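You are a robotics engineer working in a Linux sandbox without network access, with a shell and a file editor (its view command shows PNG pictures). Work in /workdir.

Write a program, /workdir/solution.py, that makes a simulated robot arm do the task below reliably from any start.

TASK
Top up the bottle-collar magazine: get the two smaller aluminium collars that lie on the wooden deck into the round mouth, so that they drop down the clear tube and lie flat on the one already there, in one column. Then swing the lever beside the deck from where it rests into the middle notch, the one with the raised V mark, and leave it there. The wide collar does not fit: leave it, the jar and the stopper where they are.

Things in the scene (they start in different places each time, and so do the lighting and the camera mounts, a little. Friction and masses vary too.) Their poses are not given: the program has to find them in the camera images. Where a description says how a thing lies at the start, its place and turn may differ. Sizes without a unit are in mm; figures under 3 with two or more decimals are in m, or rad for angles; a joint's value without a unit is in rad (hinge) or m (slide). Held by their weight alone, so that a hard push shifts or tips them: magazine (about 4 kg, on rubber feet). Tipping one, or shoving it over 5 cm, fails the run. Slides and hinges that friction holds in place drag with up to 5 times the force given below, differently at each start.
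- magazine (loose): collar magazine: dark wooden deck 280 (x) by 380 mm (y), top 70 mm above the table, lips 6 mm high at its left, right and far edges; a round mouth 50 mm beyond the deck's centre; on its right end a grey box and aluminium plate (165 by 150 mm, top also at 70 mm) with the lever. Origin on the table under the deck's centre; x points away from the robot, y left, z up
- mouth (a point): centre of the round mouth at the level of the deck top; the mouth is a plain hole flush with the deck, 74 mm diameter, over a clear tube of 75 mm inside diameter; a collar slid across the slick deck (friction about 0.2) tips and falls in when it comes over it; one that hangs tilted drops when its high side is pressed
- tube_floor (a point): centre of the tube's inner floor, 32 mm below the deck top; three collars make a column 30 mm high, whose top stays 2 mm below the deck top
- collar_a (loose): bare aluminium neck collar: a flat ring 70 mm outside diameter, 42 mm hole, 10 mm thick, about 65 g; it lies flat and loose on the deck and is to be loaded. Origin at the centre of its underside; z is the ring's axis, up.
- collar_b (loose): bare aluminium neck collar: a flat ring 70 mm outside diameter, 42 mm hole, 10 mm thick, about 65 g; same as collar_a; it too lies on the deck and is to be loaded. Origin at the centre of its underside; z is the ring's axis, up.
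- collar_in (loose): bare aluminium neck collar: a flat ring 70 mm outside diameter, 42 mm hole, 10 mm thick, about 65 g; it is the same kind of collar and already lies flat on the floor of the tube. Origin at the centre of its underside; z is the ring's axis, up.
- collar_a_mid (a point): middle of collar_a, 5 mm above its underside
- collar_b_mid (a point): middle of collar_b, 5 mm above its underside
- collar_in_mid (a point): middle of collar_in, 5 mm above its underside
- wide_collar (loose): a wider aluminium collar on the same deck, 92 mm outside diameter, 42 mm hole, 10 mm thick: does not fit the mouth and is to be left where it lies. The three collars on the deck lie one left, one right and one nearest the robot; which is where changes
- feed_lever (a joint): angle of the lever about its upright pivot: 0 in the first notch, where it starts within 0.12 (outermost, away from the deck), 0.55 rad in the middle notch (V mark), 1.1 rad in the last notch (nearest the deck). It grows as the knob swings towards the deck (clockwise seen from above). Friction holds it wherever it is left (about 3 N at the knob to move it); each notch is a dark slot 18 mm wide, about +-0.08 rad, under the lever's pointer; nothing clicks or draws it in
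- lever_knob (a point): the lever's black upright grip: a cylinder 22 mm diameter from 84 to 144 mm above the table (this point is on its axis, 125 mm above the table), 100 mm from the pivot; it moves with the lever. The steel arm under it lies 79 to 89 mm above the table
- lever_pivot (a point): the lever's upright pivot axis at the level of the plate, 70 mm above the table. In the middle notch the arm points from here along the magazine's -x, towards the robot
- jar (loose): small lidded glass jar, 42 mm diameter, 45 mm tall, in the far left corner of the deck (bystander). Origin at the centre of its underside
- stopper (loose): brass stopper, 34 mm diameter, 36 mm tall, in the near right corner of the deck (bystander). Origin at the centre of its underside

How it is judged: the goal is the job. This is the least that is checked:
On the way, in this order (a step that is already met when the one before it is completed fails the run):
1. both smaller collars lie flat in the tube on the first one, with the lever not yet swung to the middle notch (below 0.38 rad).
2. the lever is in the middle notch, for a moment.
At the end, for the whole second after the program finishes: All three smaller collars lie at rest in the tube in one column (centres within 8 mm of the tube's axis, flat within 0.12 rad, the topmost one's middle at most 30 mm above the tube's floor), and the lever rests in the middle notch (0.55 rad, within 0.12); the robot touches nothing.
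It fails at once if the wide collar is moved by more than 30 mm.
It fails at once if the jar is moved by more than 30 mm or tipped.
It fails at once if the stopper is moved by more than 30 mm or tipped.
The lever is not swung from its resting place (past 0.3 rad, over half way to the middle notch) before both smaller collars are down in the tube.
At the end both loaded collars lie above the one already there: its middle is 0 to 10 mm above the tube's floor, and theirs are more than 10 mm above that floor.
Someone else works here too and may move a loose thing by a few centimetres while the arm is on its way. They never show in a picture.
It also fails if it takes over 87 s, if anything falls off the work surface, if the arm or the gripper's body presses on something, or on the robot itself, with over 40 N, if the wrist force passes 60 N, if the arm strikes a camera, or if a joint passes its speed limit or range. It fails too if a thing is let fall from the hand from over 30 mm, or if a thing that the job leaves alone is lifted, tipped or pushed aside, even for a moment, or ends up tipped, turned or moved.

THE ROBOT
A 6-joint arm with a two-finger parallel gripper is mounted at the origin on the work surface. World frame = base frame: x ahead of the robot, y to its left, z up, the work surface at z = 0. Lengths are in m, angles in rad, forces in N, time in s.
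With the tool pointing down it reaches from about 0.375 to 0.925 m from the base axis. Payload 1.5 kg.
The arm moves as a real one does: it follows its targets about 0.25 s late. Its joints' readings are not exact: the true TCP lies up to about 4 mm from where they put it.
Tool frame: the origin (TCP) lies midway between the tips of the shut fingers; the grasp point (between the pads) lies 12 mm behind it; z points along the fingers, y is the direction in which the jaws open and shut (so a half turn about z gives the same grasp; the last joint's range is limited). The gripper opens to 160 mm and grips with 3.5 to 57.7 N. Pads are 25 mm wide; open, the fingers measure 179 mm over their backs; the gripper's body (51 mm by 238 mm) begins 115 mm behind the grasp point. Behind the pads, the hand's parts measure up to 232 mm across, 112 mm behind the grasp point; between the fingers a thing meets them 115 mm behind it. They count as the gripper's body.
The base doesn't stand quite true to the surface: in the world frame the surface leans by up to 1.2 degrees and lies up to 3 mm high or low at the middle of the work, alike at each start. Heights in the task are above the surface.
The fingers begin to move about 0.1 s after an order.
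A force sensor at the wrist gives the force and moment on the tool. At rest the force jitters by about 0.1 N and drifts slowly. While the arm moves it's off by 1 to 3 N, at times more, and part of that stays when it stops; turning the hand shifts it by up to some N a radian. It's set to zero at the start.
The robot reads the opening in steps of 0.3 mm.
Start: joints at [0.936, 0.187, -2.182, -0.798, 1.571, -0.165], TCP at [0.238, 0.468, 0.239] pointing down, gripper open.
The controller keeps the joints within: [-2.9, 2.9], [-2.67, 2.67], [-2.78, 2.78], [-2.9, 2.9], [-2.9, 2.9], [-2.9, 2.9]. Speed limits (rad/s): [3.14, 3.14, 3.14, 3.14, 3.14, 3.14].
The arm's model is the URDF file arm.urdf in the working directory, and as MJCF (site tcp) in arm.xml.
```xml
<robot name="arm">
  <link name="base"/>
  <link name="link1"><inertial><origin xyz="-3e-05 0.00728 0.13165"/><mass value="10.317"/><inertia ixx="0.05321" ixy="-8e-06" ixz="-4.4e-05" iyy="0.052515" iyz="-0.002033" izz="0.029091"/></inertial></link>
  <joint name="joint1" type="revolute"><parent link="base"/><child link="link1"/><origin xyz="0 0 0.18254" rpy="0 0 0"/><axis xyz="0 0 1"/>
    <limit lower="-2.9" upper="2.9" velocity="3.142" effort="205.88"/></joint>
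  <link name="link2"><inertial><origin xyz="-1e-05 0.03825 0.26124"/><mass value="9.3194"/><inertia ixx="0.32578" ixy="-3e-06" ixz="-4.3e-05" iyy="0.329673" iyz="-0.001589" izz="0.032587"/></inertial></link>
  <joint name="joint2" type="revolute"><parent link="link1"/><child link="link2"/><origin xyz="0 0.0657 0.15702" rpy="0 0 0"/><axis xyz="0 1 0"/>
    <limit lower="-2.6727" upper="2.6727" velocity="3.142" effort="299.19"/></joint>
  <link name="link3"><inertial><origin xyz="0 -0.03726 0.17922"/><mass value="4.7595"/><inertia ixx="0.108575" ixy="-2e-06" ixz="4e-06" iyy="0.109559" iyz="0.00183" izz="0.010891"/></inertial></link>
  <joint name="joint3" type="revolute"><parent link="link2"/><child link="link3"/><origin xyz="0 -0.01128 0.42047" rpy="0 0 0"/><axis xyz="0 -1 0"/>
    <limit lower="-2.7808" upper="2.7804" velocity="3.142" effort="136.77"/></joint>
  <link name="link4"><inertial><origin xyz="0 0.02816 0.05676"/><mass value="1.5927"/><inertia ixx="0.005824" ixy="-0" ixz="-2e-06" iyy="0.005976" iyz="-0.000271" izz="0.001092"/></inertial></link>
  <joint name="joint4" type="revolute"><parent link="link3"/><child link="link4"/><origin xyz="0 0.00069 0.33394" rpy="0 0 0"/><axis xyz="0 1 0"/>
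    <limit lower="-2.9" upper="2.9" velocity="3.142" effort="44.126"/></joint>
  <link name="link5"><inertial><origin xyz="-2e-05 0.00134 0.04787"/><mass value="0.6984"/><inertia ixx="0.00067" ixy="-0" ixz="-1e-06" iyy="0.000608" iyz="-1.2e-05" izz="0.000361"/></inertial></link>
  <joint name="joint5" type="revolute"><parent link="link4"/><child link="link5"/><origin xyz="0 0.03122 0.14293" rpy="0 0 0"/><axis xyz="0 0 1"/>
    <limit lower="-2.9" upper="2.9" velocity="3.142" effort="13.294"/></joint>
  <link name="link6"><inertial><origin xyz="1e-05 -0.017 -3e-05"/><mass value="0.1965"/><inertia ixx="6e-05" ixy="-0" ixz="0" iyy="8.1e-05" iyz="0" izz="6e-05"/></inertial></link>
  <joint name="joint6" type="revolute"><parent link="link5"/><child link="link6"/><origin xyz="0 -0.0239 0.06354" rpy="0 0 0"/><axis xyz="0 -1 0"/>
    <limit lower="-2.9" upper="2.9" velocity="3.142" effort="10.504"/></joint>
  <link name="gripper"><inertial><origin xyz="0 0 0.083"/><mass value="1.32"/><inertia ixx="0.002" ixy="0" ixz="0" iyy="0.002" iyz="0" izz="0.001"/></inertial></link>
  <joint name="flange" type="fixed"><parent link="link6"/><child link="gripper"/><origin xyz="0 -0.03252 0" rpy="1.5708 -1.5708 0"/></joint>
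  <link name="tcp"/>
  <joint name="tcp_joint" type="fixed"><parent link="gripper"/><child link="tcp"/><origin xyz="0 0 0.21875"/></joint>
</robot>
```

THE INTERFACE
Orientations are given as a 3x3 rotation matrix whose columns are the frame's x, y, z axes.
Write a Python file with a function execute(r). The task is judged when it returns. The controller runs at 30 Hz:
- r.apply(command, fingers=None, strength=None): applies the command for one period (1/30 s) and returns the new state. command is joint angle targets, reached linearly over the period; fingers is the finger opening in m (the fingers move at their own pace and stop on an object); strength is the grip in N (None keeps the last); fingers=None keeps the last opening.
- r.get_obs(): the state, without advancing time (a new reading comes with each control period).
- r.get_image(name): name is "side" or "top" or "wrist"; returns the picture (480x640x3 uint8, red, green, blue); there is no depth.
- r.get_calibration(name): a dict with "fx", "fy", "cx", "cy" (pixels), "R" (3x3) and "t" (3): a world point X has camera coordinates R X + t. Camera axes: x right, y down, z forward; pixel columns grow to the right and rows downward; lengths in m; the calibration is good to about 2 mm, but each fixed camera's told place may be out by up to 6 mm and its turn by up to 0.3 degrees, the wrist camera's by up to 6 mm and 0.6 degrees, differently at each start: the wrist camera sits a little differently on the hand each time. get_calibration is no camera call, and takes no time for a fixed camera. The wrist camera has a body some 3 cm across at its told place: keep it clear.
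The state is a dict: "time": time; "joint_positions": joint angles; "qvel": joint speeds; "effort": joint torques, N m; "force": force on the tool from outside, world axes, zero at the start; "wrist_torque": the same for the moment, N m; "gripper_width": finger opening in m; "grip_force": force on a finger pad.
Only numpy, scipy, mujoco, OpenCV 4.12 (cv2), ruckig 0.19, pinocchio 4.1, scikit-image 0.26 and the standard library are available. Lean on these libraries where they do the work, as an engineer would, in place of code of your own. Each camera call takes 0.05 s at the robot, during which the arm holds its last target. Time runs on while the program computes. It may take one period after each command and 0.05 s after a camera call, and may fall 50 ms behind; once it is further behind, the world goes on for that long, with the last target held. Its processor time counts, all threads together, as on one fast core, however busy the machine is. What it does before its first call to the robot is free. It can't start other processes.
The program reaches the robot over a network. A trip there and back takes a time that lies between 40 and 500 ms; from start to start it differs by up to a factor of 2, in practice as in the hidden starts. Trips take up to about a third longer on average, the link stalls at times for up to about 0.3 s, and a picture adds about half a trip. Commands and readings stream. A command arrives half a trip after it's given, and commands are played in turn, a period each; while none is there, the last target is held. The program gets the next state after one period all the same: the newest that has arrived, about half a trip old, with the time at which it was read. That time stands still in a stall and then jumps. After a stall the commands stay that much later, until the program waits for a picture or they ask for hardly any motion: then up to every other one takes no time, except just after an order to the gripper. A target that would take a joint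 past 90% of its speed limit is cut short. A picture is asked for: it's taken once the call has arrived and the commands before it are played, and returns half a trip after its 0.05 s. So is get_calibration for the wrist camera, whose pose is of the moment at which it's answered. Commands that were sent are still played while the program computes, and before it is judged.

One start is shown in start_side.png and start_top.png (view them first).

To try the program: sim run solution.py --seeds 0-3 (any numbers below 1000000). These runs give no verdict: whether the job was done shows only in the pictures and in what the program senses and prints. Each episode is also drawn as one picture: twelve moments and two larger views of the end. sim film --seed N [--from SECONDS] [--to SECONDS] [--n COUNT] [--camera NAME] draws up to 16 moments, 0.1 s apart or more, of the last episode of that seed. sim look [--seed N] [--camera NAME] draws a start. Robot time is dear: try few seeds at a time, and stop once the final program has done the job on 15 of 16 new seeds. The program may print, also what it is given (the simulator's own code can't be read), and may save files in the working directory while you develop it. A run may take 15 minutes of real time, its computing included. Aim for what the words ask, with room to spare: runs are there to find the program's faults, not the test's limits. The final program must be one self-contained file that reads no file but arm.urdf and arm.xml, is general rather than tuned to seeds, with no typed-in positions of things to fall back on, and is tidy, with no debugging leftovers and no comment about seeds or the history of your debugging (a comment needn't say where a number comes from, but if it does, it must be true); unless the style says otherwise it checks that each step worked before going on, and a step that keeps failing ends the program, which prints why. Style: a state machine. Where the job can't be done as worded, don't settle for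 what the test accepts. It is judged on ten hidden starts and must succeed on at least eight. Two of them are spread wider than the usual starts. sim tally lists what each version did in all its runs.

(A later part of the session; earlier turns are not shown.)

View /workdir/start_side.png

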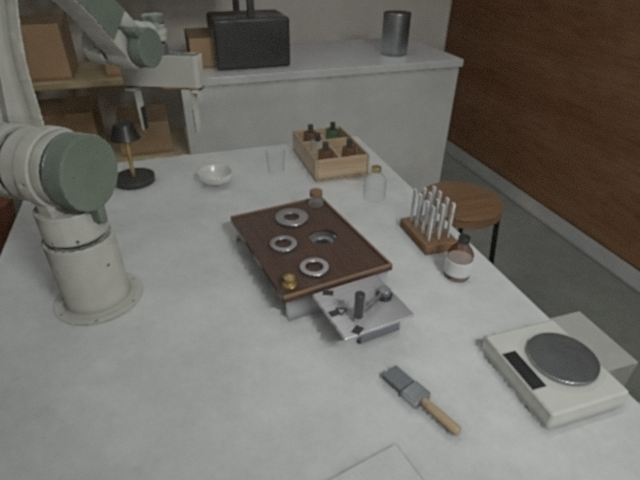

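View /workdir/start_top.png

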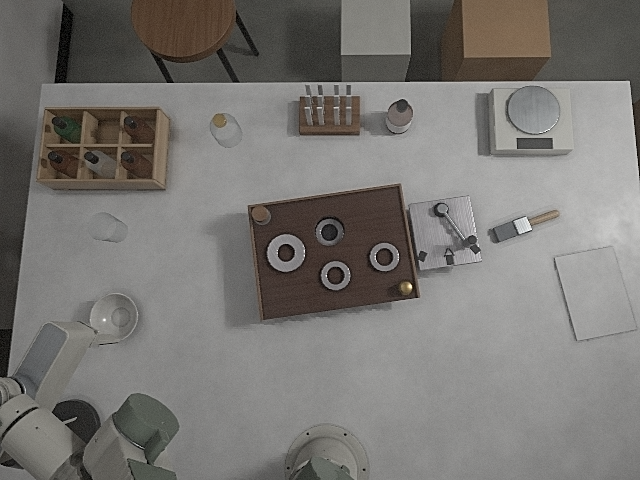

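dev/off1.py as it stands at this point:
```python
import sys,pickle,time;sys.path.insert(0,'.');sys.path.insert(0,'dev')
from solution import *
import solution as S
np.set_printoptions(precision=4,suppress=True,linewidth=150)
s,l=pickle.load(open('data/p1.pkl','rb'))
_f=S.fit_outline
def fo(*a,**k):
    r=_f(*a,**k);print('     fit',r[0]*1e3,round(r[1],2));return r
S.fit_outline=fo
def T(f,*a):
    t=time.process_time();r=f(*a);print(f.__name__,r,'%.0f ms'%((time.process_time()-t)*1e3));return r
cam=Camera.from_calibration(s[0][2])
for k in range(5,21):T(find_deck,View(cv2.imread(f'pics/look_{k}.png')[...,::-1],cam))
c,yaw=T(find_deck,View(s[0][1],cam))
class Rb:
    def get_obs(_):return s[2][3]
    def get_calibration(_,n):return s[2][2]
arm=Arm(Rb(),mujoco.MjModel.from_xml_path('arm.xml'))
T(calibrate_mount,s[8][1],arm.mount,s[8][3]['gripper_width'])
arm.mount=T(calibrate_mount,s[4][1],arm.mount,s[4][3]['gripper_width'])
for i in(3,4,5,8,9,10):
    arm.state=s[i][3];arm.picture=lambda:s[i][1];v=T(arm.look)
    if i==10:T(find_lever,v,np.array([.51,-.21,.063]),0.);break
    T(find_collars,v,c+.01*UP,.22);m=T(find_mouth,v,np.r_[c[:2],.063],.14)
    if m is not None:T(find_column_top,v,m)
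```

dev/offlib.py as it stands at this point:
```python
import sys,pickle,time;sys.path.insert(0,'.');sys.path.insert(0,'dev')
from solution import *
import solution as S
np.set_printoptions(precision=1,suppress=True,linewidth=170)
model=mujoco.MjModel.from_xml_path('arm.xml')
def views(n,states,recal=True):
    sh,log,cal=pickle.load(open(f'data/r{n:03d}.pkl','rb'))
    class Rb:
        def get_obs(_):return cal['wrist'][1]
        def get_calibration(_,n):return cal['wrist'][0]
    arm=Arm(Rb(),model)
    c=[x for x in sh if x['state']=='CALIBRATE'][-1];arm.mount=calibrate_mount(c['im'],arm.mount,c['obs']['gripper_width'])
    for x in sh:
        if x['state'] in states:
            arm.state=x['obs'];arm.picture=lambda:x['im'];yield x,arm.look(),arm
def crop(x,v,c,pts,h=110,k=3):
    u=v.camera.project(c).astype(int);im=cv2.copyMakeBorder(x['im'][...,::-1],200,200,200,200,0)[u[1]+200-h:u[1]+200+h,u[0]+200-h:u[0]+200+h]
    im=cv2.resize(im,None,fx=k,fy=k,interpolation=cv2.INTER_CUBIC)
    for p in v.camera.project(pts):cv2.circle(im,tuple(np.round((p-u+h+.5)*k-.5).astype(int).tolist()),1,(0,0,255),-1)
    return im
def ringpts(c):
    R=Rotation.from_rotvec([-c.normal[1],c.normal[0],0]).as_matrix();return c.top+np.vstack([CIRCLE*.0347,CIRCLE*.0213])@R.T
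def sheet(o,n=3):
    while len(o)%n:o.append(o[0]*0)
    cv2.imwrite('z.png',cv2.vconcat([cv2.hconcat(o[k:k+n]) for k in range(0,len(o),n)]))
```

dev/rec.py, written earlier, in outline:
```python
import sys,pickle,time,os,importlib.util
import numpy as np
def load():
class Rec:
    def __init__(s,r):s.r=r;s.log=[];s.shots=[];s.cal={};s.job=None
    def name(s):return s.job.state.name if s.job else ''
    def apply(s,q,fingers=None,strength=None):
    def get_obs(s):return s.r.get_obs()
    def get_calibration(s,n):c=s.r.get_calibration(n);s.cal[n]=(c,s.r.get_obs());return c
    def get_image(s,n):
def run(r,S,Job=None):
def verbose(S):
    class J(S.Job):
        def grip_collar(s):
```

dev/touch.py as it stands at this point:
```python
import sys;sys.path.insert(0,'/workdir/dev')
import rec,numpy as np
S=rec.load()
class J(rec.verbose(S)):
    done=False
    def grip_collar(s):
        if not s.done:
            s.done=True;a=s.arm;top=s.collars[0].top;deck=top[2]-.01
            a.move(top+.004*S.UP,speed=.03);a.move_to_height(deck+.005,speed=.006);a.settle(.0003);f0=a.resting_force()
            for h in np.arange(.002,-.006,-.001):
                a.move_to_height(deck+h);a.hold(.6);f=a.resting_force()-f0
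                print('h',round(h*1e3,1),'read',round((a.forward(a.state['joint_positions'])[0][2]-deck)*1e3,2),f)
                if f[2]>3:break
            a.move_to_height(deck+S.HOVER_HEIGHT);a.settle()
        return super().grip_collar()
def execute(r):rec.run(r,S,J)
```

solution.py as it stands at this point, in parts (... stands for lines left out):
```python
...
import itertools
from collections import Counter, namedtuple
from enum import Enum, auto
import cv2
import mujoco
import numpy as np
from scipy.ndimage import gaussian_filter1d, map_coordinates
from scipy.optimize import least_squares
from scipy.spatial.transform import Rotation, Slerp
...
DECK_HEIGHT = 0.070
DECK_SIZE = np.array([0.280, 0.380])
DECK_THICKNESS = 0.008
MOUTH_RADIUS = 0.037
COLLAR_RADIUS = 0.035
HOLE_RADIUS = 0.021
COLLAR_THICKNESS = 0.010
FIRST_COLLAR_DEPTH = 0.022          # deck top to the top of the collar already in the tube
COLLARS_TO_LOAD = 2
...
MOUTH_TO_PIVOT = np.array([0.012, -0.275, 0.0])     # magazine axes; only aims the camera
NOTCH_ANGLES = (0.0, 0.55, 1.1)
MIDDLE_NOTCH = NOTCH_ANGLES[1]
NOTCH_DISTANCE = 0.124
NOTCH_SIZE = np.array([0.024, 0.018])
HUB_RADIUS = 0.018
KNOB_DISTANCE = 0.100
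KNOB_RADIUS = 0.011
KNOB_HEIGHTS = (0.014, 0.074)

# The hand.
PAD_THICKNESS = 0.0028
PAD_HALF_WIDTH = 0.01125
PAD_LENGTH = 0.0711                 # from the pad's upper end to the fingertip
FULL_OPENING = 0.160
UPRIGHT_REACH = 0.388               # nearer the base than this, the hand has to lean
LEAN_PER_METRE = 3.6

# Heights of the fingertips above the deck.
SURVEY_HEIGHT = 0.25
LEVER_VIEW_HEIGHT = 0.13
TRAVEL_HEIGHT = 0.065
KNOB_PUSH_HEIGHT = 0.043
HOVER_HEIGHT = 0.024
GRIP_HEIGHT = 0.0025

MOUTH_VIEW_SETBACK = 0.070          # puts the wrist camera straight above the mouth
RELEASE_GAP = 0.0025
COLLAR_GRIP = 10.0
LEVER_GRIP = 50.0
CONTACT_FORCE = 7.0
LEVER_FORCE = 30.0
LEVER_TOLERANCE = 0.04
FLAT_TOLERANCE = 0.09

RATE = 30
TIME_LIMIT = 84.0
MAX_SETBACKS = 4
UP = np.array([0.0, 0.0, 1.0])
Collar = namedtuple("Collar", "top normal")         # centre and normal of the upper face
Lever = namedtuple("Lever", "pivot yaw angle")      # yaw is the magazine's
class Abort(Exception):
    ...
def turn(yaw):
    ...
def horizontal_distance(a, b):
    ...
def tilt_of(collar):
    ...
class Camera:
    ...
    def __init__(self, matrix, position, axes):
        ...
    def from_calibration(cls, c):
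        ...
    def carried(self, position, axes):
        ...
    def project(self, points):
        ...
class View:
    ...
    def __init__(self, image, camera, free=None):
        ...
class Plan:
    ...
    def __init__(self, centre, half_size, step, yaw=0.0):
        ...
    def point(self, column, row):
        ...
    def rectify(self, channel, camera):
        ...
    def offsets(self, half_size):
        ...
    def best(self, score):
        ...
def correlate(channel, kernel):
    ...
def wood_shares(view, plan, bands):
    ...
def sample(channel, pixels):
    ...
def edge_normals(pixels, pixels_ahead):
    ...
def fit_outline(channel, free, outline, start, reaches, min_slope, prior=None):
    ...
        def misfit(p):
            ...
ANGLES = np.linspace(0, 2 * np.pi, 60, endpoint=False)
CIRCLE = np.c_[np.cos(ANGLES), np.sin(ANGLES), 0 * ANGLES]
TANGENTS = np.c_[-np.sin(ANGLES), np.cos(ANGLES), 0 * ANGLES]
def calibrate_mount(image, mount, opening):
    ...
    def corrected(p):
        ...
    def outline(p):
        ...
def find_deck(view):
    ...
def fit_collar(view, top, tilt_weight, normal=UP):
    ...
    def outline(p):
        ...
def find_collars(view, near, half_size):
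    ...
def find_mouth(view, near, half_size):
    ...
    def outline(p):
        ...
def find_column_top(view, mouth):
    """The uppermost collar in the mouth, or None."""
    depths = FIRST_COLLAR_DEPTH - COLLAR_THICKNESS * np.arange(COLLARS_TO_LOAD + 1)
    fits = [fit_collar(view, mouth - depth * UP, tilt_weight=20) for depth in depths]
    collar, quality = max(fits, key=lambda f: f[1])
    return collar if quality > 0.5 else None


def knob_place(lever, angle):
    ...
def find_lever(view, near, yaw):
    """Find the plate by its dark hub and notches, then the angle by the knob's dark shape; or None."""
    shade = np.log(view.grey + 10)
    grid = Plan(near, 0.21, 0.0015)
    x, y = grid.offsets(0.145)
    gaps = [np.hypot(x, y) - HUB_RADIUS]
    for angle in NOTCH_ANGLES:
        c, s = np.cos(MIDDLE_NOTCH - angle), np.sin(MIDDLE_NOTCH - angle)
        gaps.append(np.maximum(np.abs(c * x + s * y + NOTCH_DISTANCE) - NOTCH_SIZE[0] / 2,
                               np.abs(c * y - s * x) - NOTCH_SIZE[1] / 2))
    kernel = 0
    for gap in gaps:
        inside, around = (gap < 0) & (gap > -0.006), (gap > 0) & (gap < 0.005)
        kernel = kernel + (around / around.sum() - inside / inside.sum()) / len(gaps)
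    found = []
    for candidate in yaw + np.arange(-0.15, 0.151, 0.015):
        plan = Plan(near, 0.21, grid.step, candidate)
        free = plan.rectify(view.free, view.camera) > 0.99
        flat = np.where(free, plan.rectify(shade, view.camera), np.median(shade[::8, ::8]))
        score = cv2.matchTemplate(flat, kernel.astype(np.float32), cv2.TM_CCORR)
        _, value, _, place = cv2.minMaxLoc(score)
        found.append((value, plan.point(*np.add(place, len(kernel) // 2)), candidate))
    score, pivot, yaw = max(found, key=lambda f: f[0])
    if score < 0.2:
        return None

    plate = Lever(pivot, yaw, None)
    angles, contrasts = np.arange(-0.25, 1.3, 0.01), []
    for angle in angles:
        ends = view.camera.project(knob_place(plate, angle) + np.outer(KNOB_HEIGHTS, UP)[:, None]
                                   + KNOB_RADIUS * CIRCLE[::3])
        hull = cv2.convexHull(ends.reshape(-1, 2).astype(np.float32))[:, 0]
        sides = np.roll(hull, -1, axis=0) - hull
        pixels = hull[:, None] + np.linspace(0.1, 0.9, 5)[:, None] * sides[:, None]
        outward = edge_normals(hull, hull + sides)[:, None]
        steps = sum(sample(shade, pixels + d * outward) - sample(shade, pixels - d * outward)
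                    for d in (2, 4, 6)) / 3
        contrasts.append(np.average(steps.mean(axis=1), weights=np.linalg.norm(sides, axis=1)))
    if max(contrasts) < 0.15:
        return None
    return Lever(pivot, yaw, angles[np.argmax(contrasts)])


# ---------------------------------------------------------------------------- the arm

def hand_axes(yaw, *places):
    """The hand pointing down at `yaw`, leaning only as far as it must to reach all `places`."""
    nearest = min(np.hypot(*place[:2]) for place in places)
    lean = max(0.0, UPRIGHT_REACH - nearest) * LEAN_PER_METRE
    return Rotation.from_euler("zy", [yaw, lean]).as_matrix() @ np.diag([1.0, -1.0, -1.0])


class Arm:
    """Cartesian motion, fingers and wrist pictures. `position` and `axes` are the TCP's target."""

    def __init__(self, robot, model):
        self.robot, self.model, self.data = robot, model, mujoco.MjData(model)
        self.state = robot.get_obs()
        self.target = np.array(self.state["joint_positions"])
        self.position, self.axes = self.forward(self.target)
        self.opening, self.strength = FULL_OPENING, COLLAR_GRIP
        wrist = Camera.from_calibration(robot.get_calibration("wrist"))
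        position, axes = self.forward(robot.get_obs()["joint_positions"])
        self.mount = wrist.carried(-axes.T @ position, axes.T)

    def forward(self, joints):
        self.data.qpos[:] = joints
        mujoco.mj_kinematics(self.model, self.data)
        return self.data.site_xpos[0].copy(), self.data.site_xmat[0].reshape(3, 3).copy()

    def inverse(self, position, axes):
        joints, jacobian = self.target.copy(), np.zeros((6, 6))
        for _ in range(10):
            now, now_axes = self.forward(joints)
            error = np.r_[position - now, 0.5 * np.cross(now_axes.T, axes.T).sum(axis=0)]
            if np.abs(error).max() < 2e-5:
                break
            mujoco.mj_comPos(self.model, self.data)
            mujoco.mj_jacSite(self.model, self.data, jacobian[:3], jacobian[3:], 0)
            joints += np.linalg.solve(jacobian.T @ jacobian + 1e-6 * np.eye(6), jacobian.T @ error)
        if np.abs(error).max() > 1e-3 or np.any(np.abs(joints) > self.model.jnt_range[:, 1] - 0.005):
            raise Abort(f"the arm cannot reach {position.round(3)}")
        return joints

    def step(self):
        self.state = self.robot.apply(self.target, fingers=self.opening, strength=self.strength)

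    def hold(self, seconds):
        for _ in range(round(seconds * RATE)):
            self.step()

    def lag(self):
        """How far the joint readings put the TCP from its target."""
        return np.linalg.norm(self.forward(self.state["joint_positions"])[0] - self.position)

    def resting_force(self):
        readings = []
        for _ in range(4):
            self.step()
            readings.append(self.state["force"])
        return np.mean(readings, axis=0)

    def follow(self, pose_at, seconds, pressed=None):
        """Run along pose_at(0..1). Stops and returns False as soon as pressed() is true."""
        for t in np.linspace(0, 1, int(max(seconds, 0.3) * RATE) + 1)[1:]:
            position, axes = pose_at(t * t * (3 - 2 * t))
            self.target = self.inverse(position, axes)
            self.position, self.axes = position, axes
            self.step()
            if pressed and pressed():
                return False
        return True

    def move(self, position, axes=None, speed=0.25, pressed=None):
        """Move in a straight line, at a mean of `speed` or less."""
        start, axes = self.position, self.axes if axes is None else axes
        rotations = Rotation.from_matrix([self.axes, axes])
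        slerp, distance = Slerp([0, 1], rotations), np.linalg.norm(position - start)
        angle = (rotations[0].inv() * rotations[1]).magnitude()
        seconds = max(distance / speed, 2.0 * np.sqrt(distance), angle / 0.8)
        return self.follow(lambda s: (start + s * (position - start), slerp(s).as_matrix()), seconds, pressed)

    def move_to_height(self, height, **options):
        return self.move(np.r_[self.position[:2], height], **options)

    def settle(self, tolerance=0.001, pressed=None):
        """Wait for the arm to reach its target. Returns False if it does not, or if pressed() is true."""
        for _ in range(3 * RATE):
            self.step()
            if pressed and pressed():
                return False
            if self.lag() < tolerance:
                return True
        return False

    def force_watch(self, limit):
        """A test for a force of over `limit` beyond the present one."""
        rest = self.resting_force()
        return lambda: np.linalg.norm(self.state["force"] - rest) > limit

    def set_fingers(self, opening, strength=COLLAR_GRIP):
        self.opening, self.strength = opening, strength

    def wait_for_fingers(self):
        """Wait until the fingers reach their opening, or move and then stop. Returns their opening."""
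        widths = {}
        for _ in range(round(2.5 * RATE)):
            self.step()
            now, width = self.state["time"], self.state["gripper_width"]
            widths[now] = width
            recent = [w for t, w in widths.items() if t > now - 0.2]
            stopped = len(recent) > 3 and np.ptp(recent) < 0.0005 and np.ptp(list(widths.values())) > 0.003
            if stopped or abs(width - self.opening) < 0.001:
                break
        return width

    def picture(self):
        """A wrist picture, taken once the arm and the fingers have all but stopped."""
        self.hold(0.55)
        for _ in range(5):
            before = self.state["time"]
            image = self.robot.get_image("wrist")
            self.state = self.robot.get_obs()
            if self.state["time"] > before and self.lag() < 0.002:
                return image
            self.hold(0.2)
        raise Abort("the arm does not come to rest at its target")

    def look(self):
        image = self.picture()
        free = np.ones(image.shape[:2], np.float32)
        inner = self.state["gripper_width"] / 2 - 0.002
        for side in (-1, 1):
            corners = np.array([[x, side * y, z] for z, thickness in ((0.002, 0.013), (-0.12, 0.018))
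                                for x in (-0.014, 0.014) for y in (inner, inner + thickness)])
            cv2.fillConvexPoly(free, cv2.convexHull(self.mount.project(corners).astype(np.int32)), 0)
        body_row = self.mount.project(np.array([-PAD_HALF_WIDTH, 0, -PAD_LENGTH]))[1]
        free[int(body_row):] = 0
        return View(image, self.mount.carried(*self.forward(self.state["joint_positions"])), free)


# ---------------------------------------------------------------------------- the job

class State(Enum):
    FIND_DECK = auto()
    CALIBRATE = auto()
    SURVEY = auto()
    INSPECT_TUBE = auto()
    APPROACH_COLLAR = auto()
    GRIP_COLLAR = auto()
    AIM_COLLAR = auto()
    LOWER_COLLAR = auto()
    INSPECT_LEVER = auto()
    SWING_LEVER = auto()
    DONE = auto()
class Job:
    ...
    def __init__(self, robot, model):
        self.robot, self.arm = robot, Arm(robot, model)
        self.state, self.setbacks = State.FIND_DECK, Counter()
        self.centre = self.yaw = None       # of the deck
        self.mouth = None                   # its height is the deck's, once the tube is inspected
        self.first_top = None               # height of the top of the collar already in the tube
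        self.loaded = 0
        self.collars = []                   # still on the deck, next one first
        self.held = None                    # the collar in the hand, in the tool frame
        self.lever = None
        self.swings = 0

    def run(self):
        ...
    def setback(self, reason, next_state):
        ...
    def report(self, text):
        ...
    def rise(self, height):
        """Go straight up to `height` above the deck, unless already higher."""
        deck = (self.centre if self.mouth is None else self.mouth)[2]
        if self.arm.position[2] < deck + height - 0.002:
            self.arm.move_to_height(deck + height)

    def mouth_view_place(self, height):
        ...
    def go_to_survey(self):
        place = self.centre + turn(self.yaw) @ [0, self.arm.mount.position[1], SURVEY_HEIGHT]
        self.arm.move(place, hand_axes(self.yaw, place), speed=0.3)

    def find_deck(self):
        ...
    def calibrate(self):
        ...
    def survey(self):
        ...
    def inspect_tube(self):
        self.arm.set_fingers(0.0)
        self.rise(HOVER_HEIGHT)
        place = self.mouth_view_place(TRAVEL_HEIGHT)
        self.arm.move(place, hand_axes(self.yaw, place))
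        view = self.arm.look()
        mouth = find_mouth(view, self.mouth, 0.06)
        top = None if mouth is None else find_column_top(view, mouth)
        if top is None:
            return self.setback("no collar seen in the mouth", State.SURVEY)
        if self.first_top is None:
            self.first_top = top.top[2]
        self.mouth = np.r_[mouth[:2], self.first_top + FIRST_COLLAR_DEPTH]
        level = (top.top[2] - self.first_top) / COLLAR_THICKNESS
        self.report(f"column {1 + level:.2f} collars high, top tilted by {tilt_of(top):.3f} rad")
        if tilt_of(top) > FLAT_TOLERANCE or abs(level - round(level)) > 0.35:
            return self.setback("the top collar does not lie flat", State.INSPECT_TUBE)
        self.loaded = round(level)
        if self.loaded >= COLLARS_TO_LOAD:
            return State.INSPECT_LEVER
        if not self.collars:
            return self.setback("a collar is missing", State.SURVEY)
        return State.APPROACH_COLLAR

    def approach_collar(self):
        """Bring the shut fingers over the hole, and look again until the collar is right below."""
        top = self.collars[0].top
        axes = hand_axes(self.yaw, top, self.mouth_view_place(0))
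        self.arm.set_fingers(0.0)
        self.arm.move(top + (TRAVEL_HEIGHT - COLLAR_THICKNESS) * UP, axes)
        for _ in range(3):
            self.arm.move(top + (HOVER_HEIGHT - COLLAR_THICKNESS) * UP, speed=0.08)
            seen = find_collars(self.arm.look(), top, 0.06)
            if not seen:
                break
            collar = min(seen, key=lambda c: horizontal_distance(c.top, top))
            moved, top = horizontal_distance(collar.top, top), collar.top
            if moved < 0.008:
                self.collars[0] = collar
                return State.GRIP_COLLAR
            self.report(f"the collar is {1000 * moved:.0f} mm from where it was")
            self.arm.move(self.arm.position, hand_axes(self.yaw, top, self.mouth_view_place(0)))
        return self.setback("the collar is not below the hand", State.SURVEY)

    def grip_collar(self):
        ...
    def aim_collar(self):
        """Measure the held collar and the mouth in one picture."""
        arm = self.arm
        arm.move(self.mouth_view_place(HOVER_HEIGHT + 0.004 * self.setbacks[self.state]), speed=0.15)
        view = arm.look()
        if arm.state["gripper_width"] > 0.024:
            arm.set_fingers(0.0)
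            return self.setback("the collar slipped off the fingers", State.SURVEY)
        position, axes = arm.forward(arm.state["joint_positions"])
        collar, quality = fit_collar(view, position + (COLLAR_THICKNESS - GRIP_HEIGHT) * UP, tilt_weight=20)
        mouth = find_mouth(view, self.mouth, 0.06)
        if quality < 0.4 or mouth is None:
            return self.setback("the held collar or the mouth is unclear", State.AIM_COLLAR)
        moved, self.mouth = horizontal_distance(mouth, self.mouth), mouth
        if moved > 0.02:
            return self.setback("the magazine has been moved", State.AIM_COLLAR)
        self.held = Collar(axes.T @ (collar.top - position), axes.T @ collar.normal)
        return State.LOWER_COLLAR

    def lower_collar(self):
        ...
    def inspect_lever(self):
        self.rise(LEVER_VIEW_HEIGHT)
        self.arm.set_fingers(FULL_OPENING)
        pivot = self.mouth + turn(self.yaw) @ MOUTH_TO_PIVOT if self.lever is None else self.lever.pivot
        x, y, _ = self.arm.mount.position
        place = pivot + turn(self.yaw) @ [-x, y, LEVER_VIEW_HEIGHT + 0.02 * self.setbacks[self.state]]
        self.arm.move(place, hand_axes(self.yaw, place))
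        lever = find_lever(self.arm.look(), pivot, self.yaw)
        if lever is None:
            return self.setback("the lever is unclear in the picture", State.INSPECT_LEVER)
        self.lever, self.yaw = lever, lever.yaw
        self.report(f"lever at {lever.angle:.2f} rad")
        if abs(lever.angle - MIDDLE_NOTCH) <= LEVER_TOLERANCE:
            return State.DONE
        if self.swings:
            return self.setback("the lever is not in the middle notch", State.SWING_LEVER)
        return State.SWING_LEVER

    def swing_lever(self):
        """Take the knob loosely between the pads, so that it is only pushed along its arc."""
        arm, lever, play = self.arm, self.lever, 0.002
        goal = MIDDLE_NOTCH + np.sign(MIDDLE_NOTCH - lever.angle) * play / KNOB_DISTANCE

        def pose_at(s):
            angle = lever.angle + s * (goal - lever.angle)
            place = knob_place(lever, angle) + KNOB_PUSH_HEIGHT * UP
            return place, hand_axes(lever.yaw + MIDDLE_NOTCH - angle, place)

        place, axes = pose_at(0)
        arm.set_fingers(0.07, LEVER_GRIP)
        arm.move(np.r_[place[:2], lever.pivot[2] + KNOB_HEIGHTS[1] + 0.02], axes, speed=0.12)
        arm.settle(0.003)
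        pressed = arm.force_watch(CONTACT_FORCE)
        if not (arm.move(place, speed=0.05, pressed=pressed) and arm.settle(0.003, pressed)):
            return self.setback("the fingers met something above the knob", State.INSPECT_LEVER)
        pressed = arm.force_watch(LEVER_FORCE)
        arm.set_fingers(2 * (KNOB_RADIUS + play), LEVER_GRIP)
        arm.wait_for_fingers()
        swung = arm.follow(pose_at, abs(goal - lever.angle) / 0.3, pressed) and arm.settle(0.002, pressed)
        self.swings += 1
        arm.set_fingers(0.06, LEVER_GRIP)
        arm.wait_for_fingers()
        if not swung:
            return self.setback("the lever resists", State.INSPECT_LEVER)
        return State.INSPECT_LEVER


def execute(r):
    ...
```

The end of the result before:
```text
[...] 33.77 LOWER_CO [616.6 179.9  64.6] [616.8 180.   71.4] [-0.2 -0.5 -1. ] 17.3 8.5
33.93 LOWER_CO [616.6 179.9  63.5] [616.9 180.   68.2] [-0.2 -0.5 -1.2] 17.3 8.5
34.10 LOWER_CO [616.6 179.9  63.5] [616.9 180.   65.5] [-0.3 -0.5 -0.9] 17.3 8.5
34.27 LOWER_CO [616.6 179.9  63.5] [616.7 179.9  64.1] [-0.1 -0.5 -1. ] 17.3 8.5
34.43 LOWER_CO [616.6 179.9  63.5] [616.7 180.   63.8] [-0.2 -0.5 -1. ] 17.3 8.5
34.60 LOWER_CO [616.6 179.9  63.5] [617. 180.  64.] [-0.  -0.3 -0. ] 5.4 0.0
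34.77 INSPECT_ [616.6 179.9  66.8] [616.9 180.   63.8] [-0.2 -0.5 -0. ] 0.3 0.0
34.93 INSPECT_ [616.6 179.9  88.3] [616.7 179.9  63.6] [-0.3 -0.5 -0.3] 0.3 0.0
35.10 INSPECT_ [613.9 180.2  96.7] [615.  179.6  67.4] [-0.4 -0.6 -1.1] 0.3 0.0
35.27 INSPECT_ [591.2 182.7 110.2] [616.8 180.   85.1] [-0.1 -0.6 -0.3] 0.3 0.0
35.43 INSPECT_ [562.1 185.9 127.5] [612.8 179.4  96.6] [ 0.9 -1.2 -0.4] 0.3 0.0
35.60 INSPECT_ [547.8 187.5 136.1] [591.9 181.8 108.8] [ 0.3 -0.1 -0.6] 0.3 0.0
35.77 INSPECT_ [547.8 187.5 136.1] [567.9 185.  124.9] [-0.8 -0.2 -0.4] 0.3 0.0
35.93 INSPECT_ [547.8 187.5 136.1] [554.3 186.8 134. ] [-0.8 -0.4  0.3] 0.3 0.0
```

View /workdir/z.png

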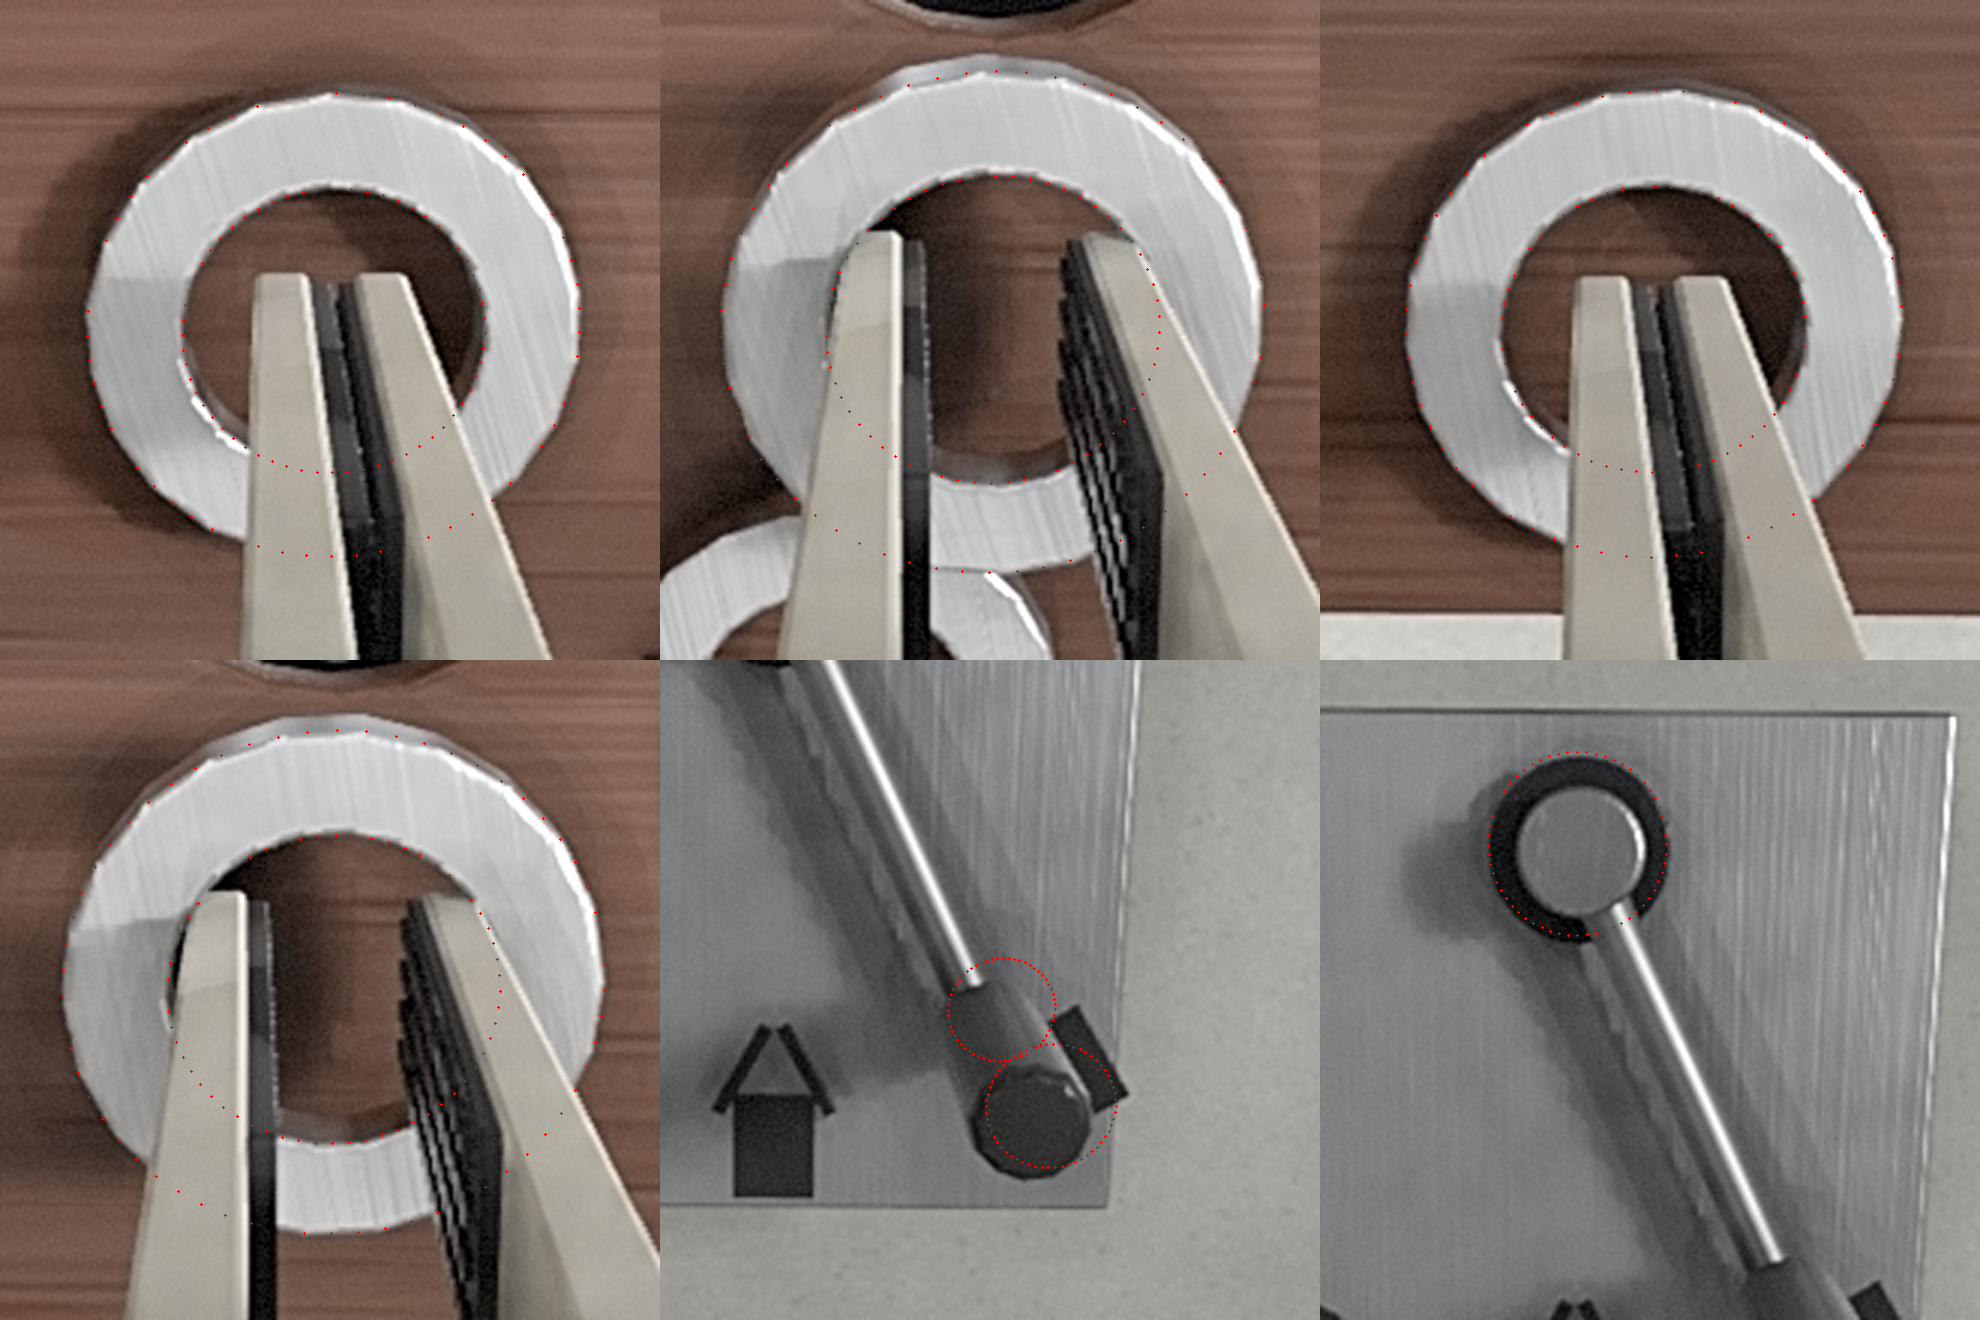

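```bash
cd /workdir; python - <<'E'
s=open('solution.py').read()
def rep(a,b):
    global s
    assert s.count(a)==1,a
    s=s.replace(a,b)
a=s.index("    plate = Lever(pivot, yaw, None)");b=s.index("# ---------------------------------------------------------------------------- the arm")
s=s[:a]+'''    # Averaged along its own direction, the steel arm leaves a sharp cross profile.
    angles = np.arange(-0.25, 1.3, 0.005)
    along, across = np.meshgrid(np.arange(0.024, 0.082, 0.002), np.linspace(-0.012, 0.012, 49))
    strip = np.stack([-along, across, np.full_like(along, ARM_HEIGHT)], axis=-1)
    profiles = np.array([sample(shade, view.camera.project(pivot + strip @ turn(yaw + MIDDLE_NOTCH - a).T))
                         for a in angles]).mean(axis=2)
    sharpness = gaussian_filter1d(profiles, 1.5, axis=1, order=1) ** 2 @ np.hanning(len(across))
    angle = angles[sharpness.argmax()]
    if sharpness.max() < 2 * sharpness[np.abs(angles - angle) > 0.3].max():
        return None
    return Lever(pivot, yaw, angle)


'''+s[b:]
rep("then the angle by the knob's dark shape; or None.","then the angle by the steel arm; or None.")
rep("KNOB_HEIGHTS = (0.014, 0.074)","KNOB_TOP = 0.074\nARM_HEIGHT = 0.014")
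rep("KNOB_HEIGHTS[1]","KNOB_TOP")
rep("PAD_LENGTH = 0.0711 ","PAD_LENGTH = 0.0705 ")
rep("COLLAR_GRIP = 10.0","COLLAR_GRIP = 16.0")
rep("CONTACT_FORCE = 7.0","CONTACT_FORCE = 6.0\nPRESS_FORCE = 18.0")
rep("(COLLAR_THICKNESS - GRIP_HEIGHT) * UP, tilt_weight=20)","(COLLAR_THICKNESS - GRIP_HEIGHT) * UP, tilt_weight=80)")
rep('''        place = self.centre + turn(self.yaw) @ [0, self.arm.mount.position[1], SURVEY_HEIGHT]
''','''        """Go high above the deck, a little elsewhere after each setback."""
        aside = (0.0, 0.025, -0.025)[sum(self.setbacks.values()) % 3]
        place = self.centre + turn(self.yaw) @ [-0.025, aside, SURVEY_HEIGHT]
''')
rep('''    """The uppermost collar in the mouth, or None."""
    depths = FIRST_COLLAR_DEPTH - COLLAR_THICKNESS * np.arange(COLLARS_TO_LOAD + 1)
    fits = [fit_collar(view, mouth - depth * UP, tilt_weight=20) for depth in depths]
    collar, quality = max(fits, key=lambda f: f[1])
''','''    """The uppermost collar in the mouth, lying flat or hanging from the rim; or None."""
    depths = FIRST_COLLAR_DEPTH - COLLAR_THICKNESS * np.arange(COLLARS_TO_LOAD + 1)
    fits = [fit_collar(view, mouth - depth * UP, tilt_weight=20) for depth in depths]
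    if max(quality for _, quality in fits) < 0.7:
        fits += [fit_collar(view, mouth + 0.006 * side, tilt_weight=5, normal=UP - 0.25 * side)
                 for side in CIRCLE[::10]]
    collar, quality = max(fits, key=lambda f: f[1])
''')
rep('''        if tilt_of(top) > FLAT_TOLERANCE or abs(level - round(level)) > 0.35:
            return self.setback("the top collar does not lie flat", State.INSPECT_TUBE)
''','''        if tilt_of(top) > FLAT_TOLERANCE or abs(level - round(level)) > 0.35 or level > COLLARS_TO_LOAD + 0.5:
            self.hanging = top
            return self.setback("the top collar does not lie flat", State.PRESS_COLLAR)
''')
rep('''    def approach_collar(self):''','''    def press_collar(self):
        """Press down the high side of a hanging collar, which is the side that overlaps the rim."""
        arm = self.arm
        side = np.r_[(self.hanging.top - self.mouth)[:2], 0]
        arm.move(self.mouth + 0.026 * side / np.linalg.norm(side) + HOVER_HEIGHT * UP, speed=0.1)
        arm.settle()
        pressed = arm.force_watch(PRESS_FORCE)
        for height in np.linspace(COLLAR_THICKNESS, 0.002, 4):
            arm.move_to_height(self.mouth[2] + height, speed=0.02)
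            if not arm.settle(pressed=pressed):
                break
        return State.INSPECT_TUBE

    def approach_collar(self):''')
rep("    APPROACH_COLLAR = auto()\n","    PRESS_COLLAR = auto()\n    APPROACH_COLLAR = auto()\n")
rep("        self.lever = None\n","        self.hanging = None                 # a collar that does not lie flat in the tube\n        self.lever = None\n")
rep("self.arm.move_to_height(deck + height)","self.arm.move_to_height(deck + height, speed=0.08)")
rep('''        if abs(lever.angle - MIDDLE_NOTCH) <= LEVER_TOLERANCE:
            return State.DONE
        if self.swings:
            return self.setback("the lever is not in the middle notch", State.SWING_LEVER)
        return State.SWING_LEVER
''','''        if not self.swings:
            if lever.angle > MIDDLE_NOTCH / 2:
                return self.setback("the lever does not seem to be at rest", State.INSPECT_LEVER)
            return State.SWING_LEVER
        if abs(lever.angle - MIDDLE_NOTCH) > LEVER_TOLERANCE:
            return self.setback("the lever is not in the middle notch", State.SWING_LEVER)
        return State.DONE
''')
open('solution.py','w').write(s)
E
python dev/off1.py | tail -1; cat > dev/off3.py <<'E'
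from offlib import *
o=[]
for n in map(int,sys.argv[1:]):
  for x,v,arm in views(n,['INSPECT_LEVER']):
    l=find_lever(v,x['mouth']+turn(x['yaw'])@MOUTH_TO_PIVOT,x['yaw']);print(n,l and (l.pivot*1e3,l.yaw,l.angle))
    if l:
      k=knob_place(l,l.angle)
      o.append(crop(x,v,k*.7+l.pivot*.3,np.vstack([k+KNOB_TOP*UP+KNOB_RADIUS*CIRCLE,l.pivot+HUB_RADIUS*CIRCLE]+[l.pivot+(knob_place(l,a)-l.pivot)*1.24+.002*CIRCLE[::6] for a in NOTCH_ANGLES]),160,1.25))
sheet(o,4)
E
python dev/off3.py 1
cat > dev/go.py <<'E'
import sys;sys.path.insert(0,'/workdir/dev')
import rec
S=rec.load()
def execute(r):rec.run(r,S,rec.verbose(S))
E
sim run dev/go.py --seeds 0-2
```

```text
find_lever Lever(pivot=array([ 0.5146, -0.2129,  0.063 ]), yaw=np.float64(0.029999999999999832), angle=np.float64(0.06500000000000028)) 260 ms
seed 0: ran (53.63 s, 0.56 s of it while the program computed)
  peaks (forces smoothed over 0.04 s; joint_speed as a share of its limit): {'wrist_N': 10.69, 'joint_speed': 0.41}
  printed:
      5.6 s INSPECT_TUBE: column 1.00 collars high, top tilted by 0.009 rad
     10.4 s GRIP_COLLAR: top [495.3  -5.8  79.6] width 17.3 grip 13.7
     12.0 s AIM_COLLAR: held [ 0.7  0.2 -9.6] n [-39.    9.7] mouth [514.2  85.7  70. ] d [ 0.  -0.1]
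     17.8 s INSPECT_TUBE: column 1.90 collars high, top tilted by 0.011 rad
     22.6 s GRIP_COLLAR: top [513.1 190.8  80.7] width 17.7 grip 13.8
     24.2 s AIM_COLLAR: held [  1.    0.1 -10.3] n [-55.6  14.8] mouth [514.3  84.8  70. ] d [-0.5 -1.1]
     29.4 s INSPECT_TUBE: column 3.08 collars high, top tilted by 0.048 rad
     32.2 s INSPECT_LEVER: lever at 0.02 rad
     40.8 s SWING_LEVER: the lever resists
     42.9 s INSPECT_LEVER: lever at 0.49 rad
     42.9 s INSPECT_LEVER: the lever is not in the middle notch
     49.8 s SWING_LEVER: the lever resists
     52.1 s INSPECT_LEVER: lever at 0.53 rad
     52.1 s DONE: SUCCESS
    mount [  77.8  -12.7 -200.3] [ 2.1 -4.   0.1] [-8.2  3.4  0.5]
    saved 3
seed 1: ran (42.29 s, 0.47 s of it while the program computed)
  peaks (forces smoothed over 0.04 s; joint_speed as a share of its limit): {'wrist_N': 10.63, 'joint_speed': 0.37}
  printed:
      5.0 s INSPECT_TUBE: column 1.00 collars high, top tilted by 0.020 rad
      9.8 s GRIP_COLLAR: top [559.2  83.   79.4] width 16.7 grip 13.8
     11.5 s AIM_COLLAR: held [ 0.2  0.  -8.3] n [ 2.7 -2.4] mouth [522.2 187.7  69.6] d [-0.2  0.2]
     17.2 s INSPECT_TUBE: column 1.98 collars high, top tilted by 0.035 rad
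     21.7 s GRIP_COLLAR: top [412.  125.6  80.5] width 17.3 grip 13.6
     22.9 s AIM_COLLAR: held [-0.3 -0.5 -7.1] n [-1.4  1.9] mouth [522.9 187.7  69.6] d [0.5 0. ]
     27.8 s INSPECT_TUBE: column 3.12 collars high, top tilted by 0.063 rad
     30.5 s INSPECT_LEVER: lever at 0.11 rad
     38.6 s SWING_LEVER: the lever resists
     40.8 s INSPECT_LEVER: lever at 0.55 rad
     40.8 s DONE: SUCCESS
    mount [  77.8  -12.7 -200.3] [ 1.2  3.3 -0.5] [-1.2  2.7  5.1]
    saved 2
seed 2: ran (69.37 s, 0.74 s of it while the program computed)
  peaks (forces smoothed over 0.04 s; joint_speed as a share of its limit): {'wrist_N': 13.48, 'joint_speed': 0.36}
  printed:
      5.8 s INSPECT_TUBE: column 1.00 collars high, top tilted by 0.050 rad
     10.5 s GRIP_COLLAR: top [622.   33.3  80.2] width 17.7 grip 13.8
     11.8 s AIM_COLLAR: held [  1.   -0.1 -10.5] n [-50.4  11.9] mouth [687.9  90.5  71.8] d [0.4 0.5]
     17.6 s INSPECT_TUBE: column 2.07 collars high, top tilted by 0.077 rad
     22.3 s GRIP_COLLAR: top [546.  113.8  80.1] width 17.7 grip 13.6
     23.6 s AIM_COLLAR: held [ 0.5  0.3 -9.2] n [-21.6   9.4] mouth [688.4  89.9  71.8] d [ 0.5 -0.4]
     28.7 s INSPECT_TUBE: column 2.90 collars high, top tilted by 0.051 rad
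     31.5 s INSPECT_LEVER: lever at 0.06 rad
     40.0 s SWING_LEVER: the lever resists
     42.2 s INSPECT_LEVER: lever at 0.48 rad
     42.2 s INSPECT_LEVER: the lever is not in the middle notch
     49.1 s SWING_LEVER: the lever resists
     51.3 s INSPECT_LEVER: lever at 0.50 rad
     51.3 s INSPECT_LEVER: the lever is not in the middle notch
     58.4 s SWING_LEVER: the lever resists
     60.7 s INSPECT_LEVER: lever at 0.50 rad
     60.7 s INSPECT_LEVER: the lever is not in the middle notch
     67.9 s SWING_LEVER: the lever resists
     67.9 s SWING_LEVER: ABORT it keeps failing: the lever resists
    mount [  77.8  -12.7 -200.3] [ 3.5 -1.3 -2.4] [ 5.9  1.3 -4.7]
    saved 4
seed 0 drawn, picture: /workdir/pics/film_6_0.png
seed 1 drawn, picture: /workdir/pics/film_6_1.png
seed 2 drawn, picture: /workdir/pics/film_6_2.png
3 run
Traceback (most recent call last):
  File "/workdir/dev/off3.py", line 4, in <module>
    for x,v,arm in views(n,['INSPECT_LEVER']):
                   ~~~~~^^^^^^^^^^^^^^^^^^^^^
  File "/workdir/dev/offlib.py", line 15, in views
    arm.state=x['obs'];arm.picture=lambda:x['im'];yield x,arm.look(),arm
                                                          ~~~~~~~~^^
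  File "/workdir/solution.py", line 510, in look
    cv2.fillConvexPoly(free, cv2.convexHull(self.mount.project(corners).astype(np.int32)), 0)
                                            ^^^^^^^^^^^^^^^^^^
AttributeError: 'NoneType' object has no attribute 'project'
```

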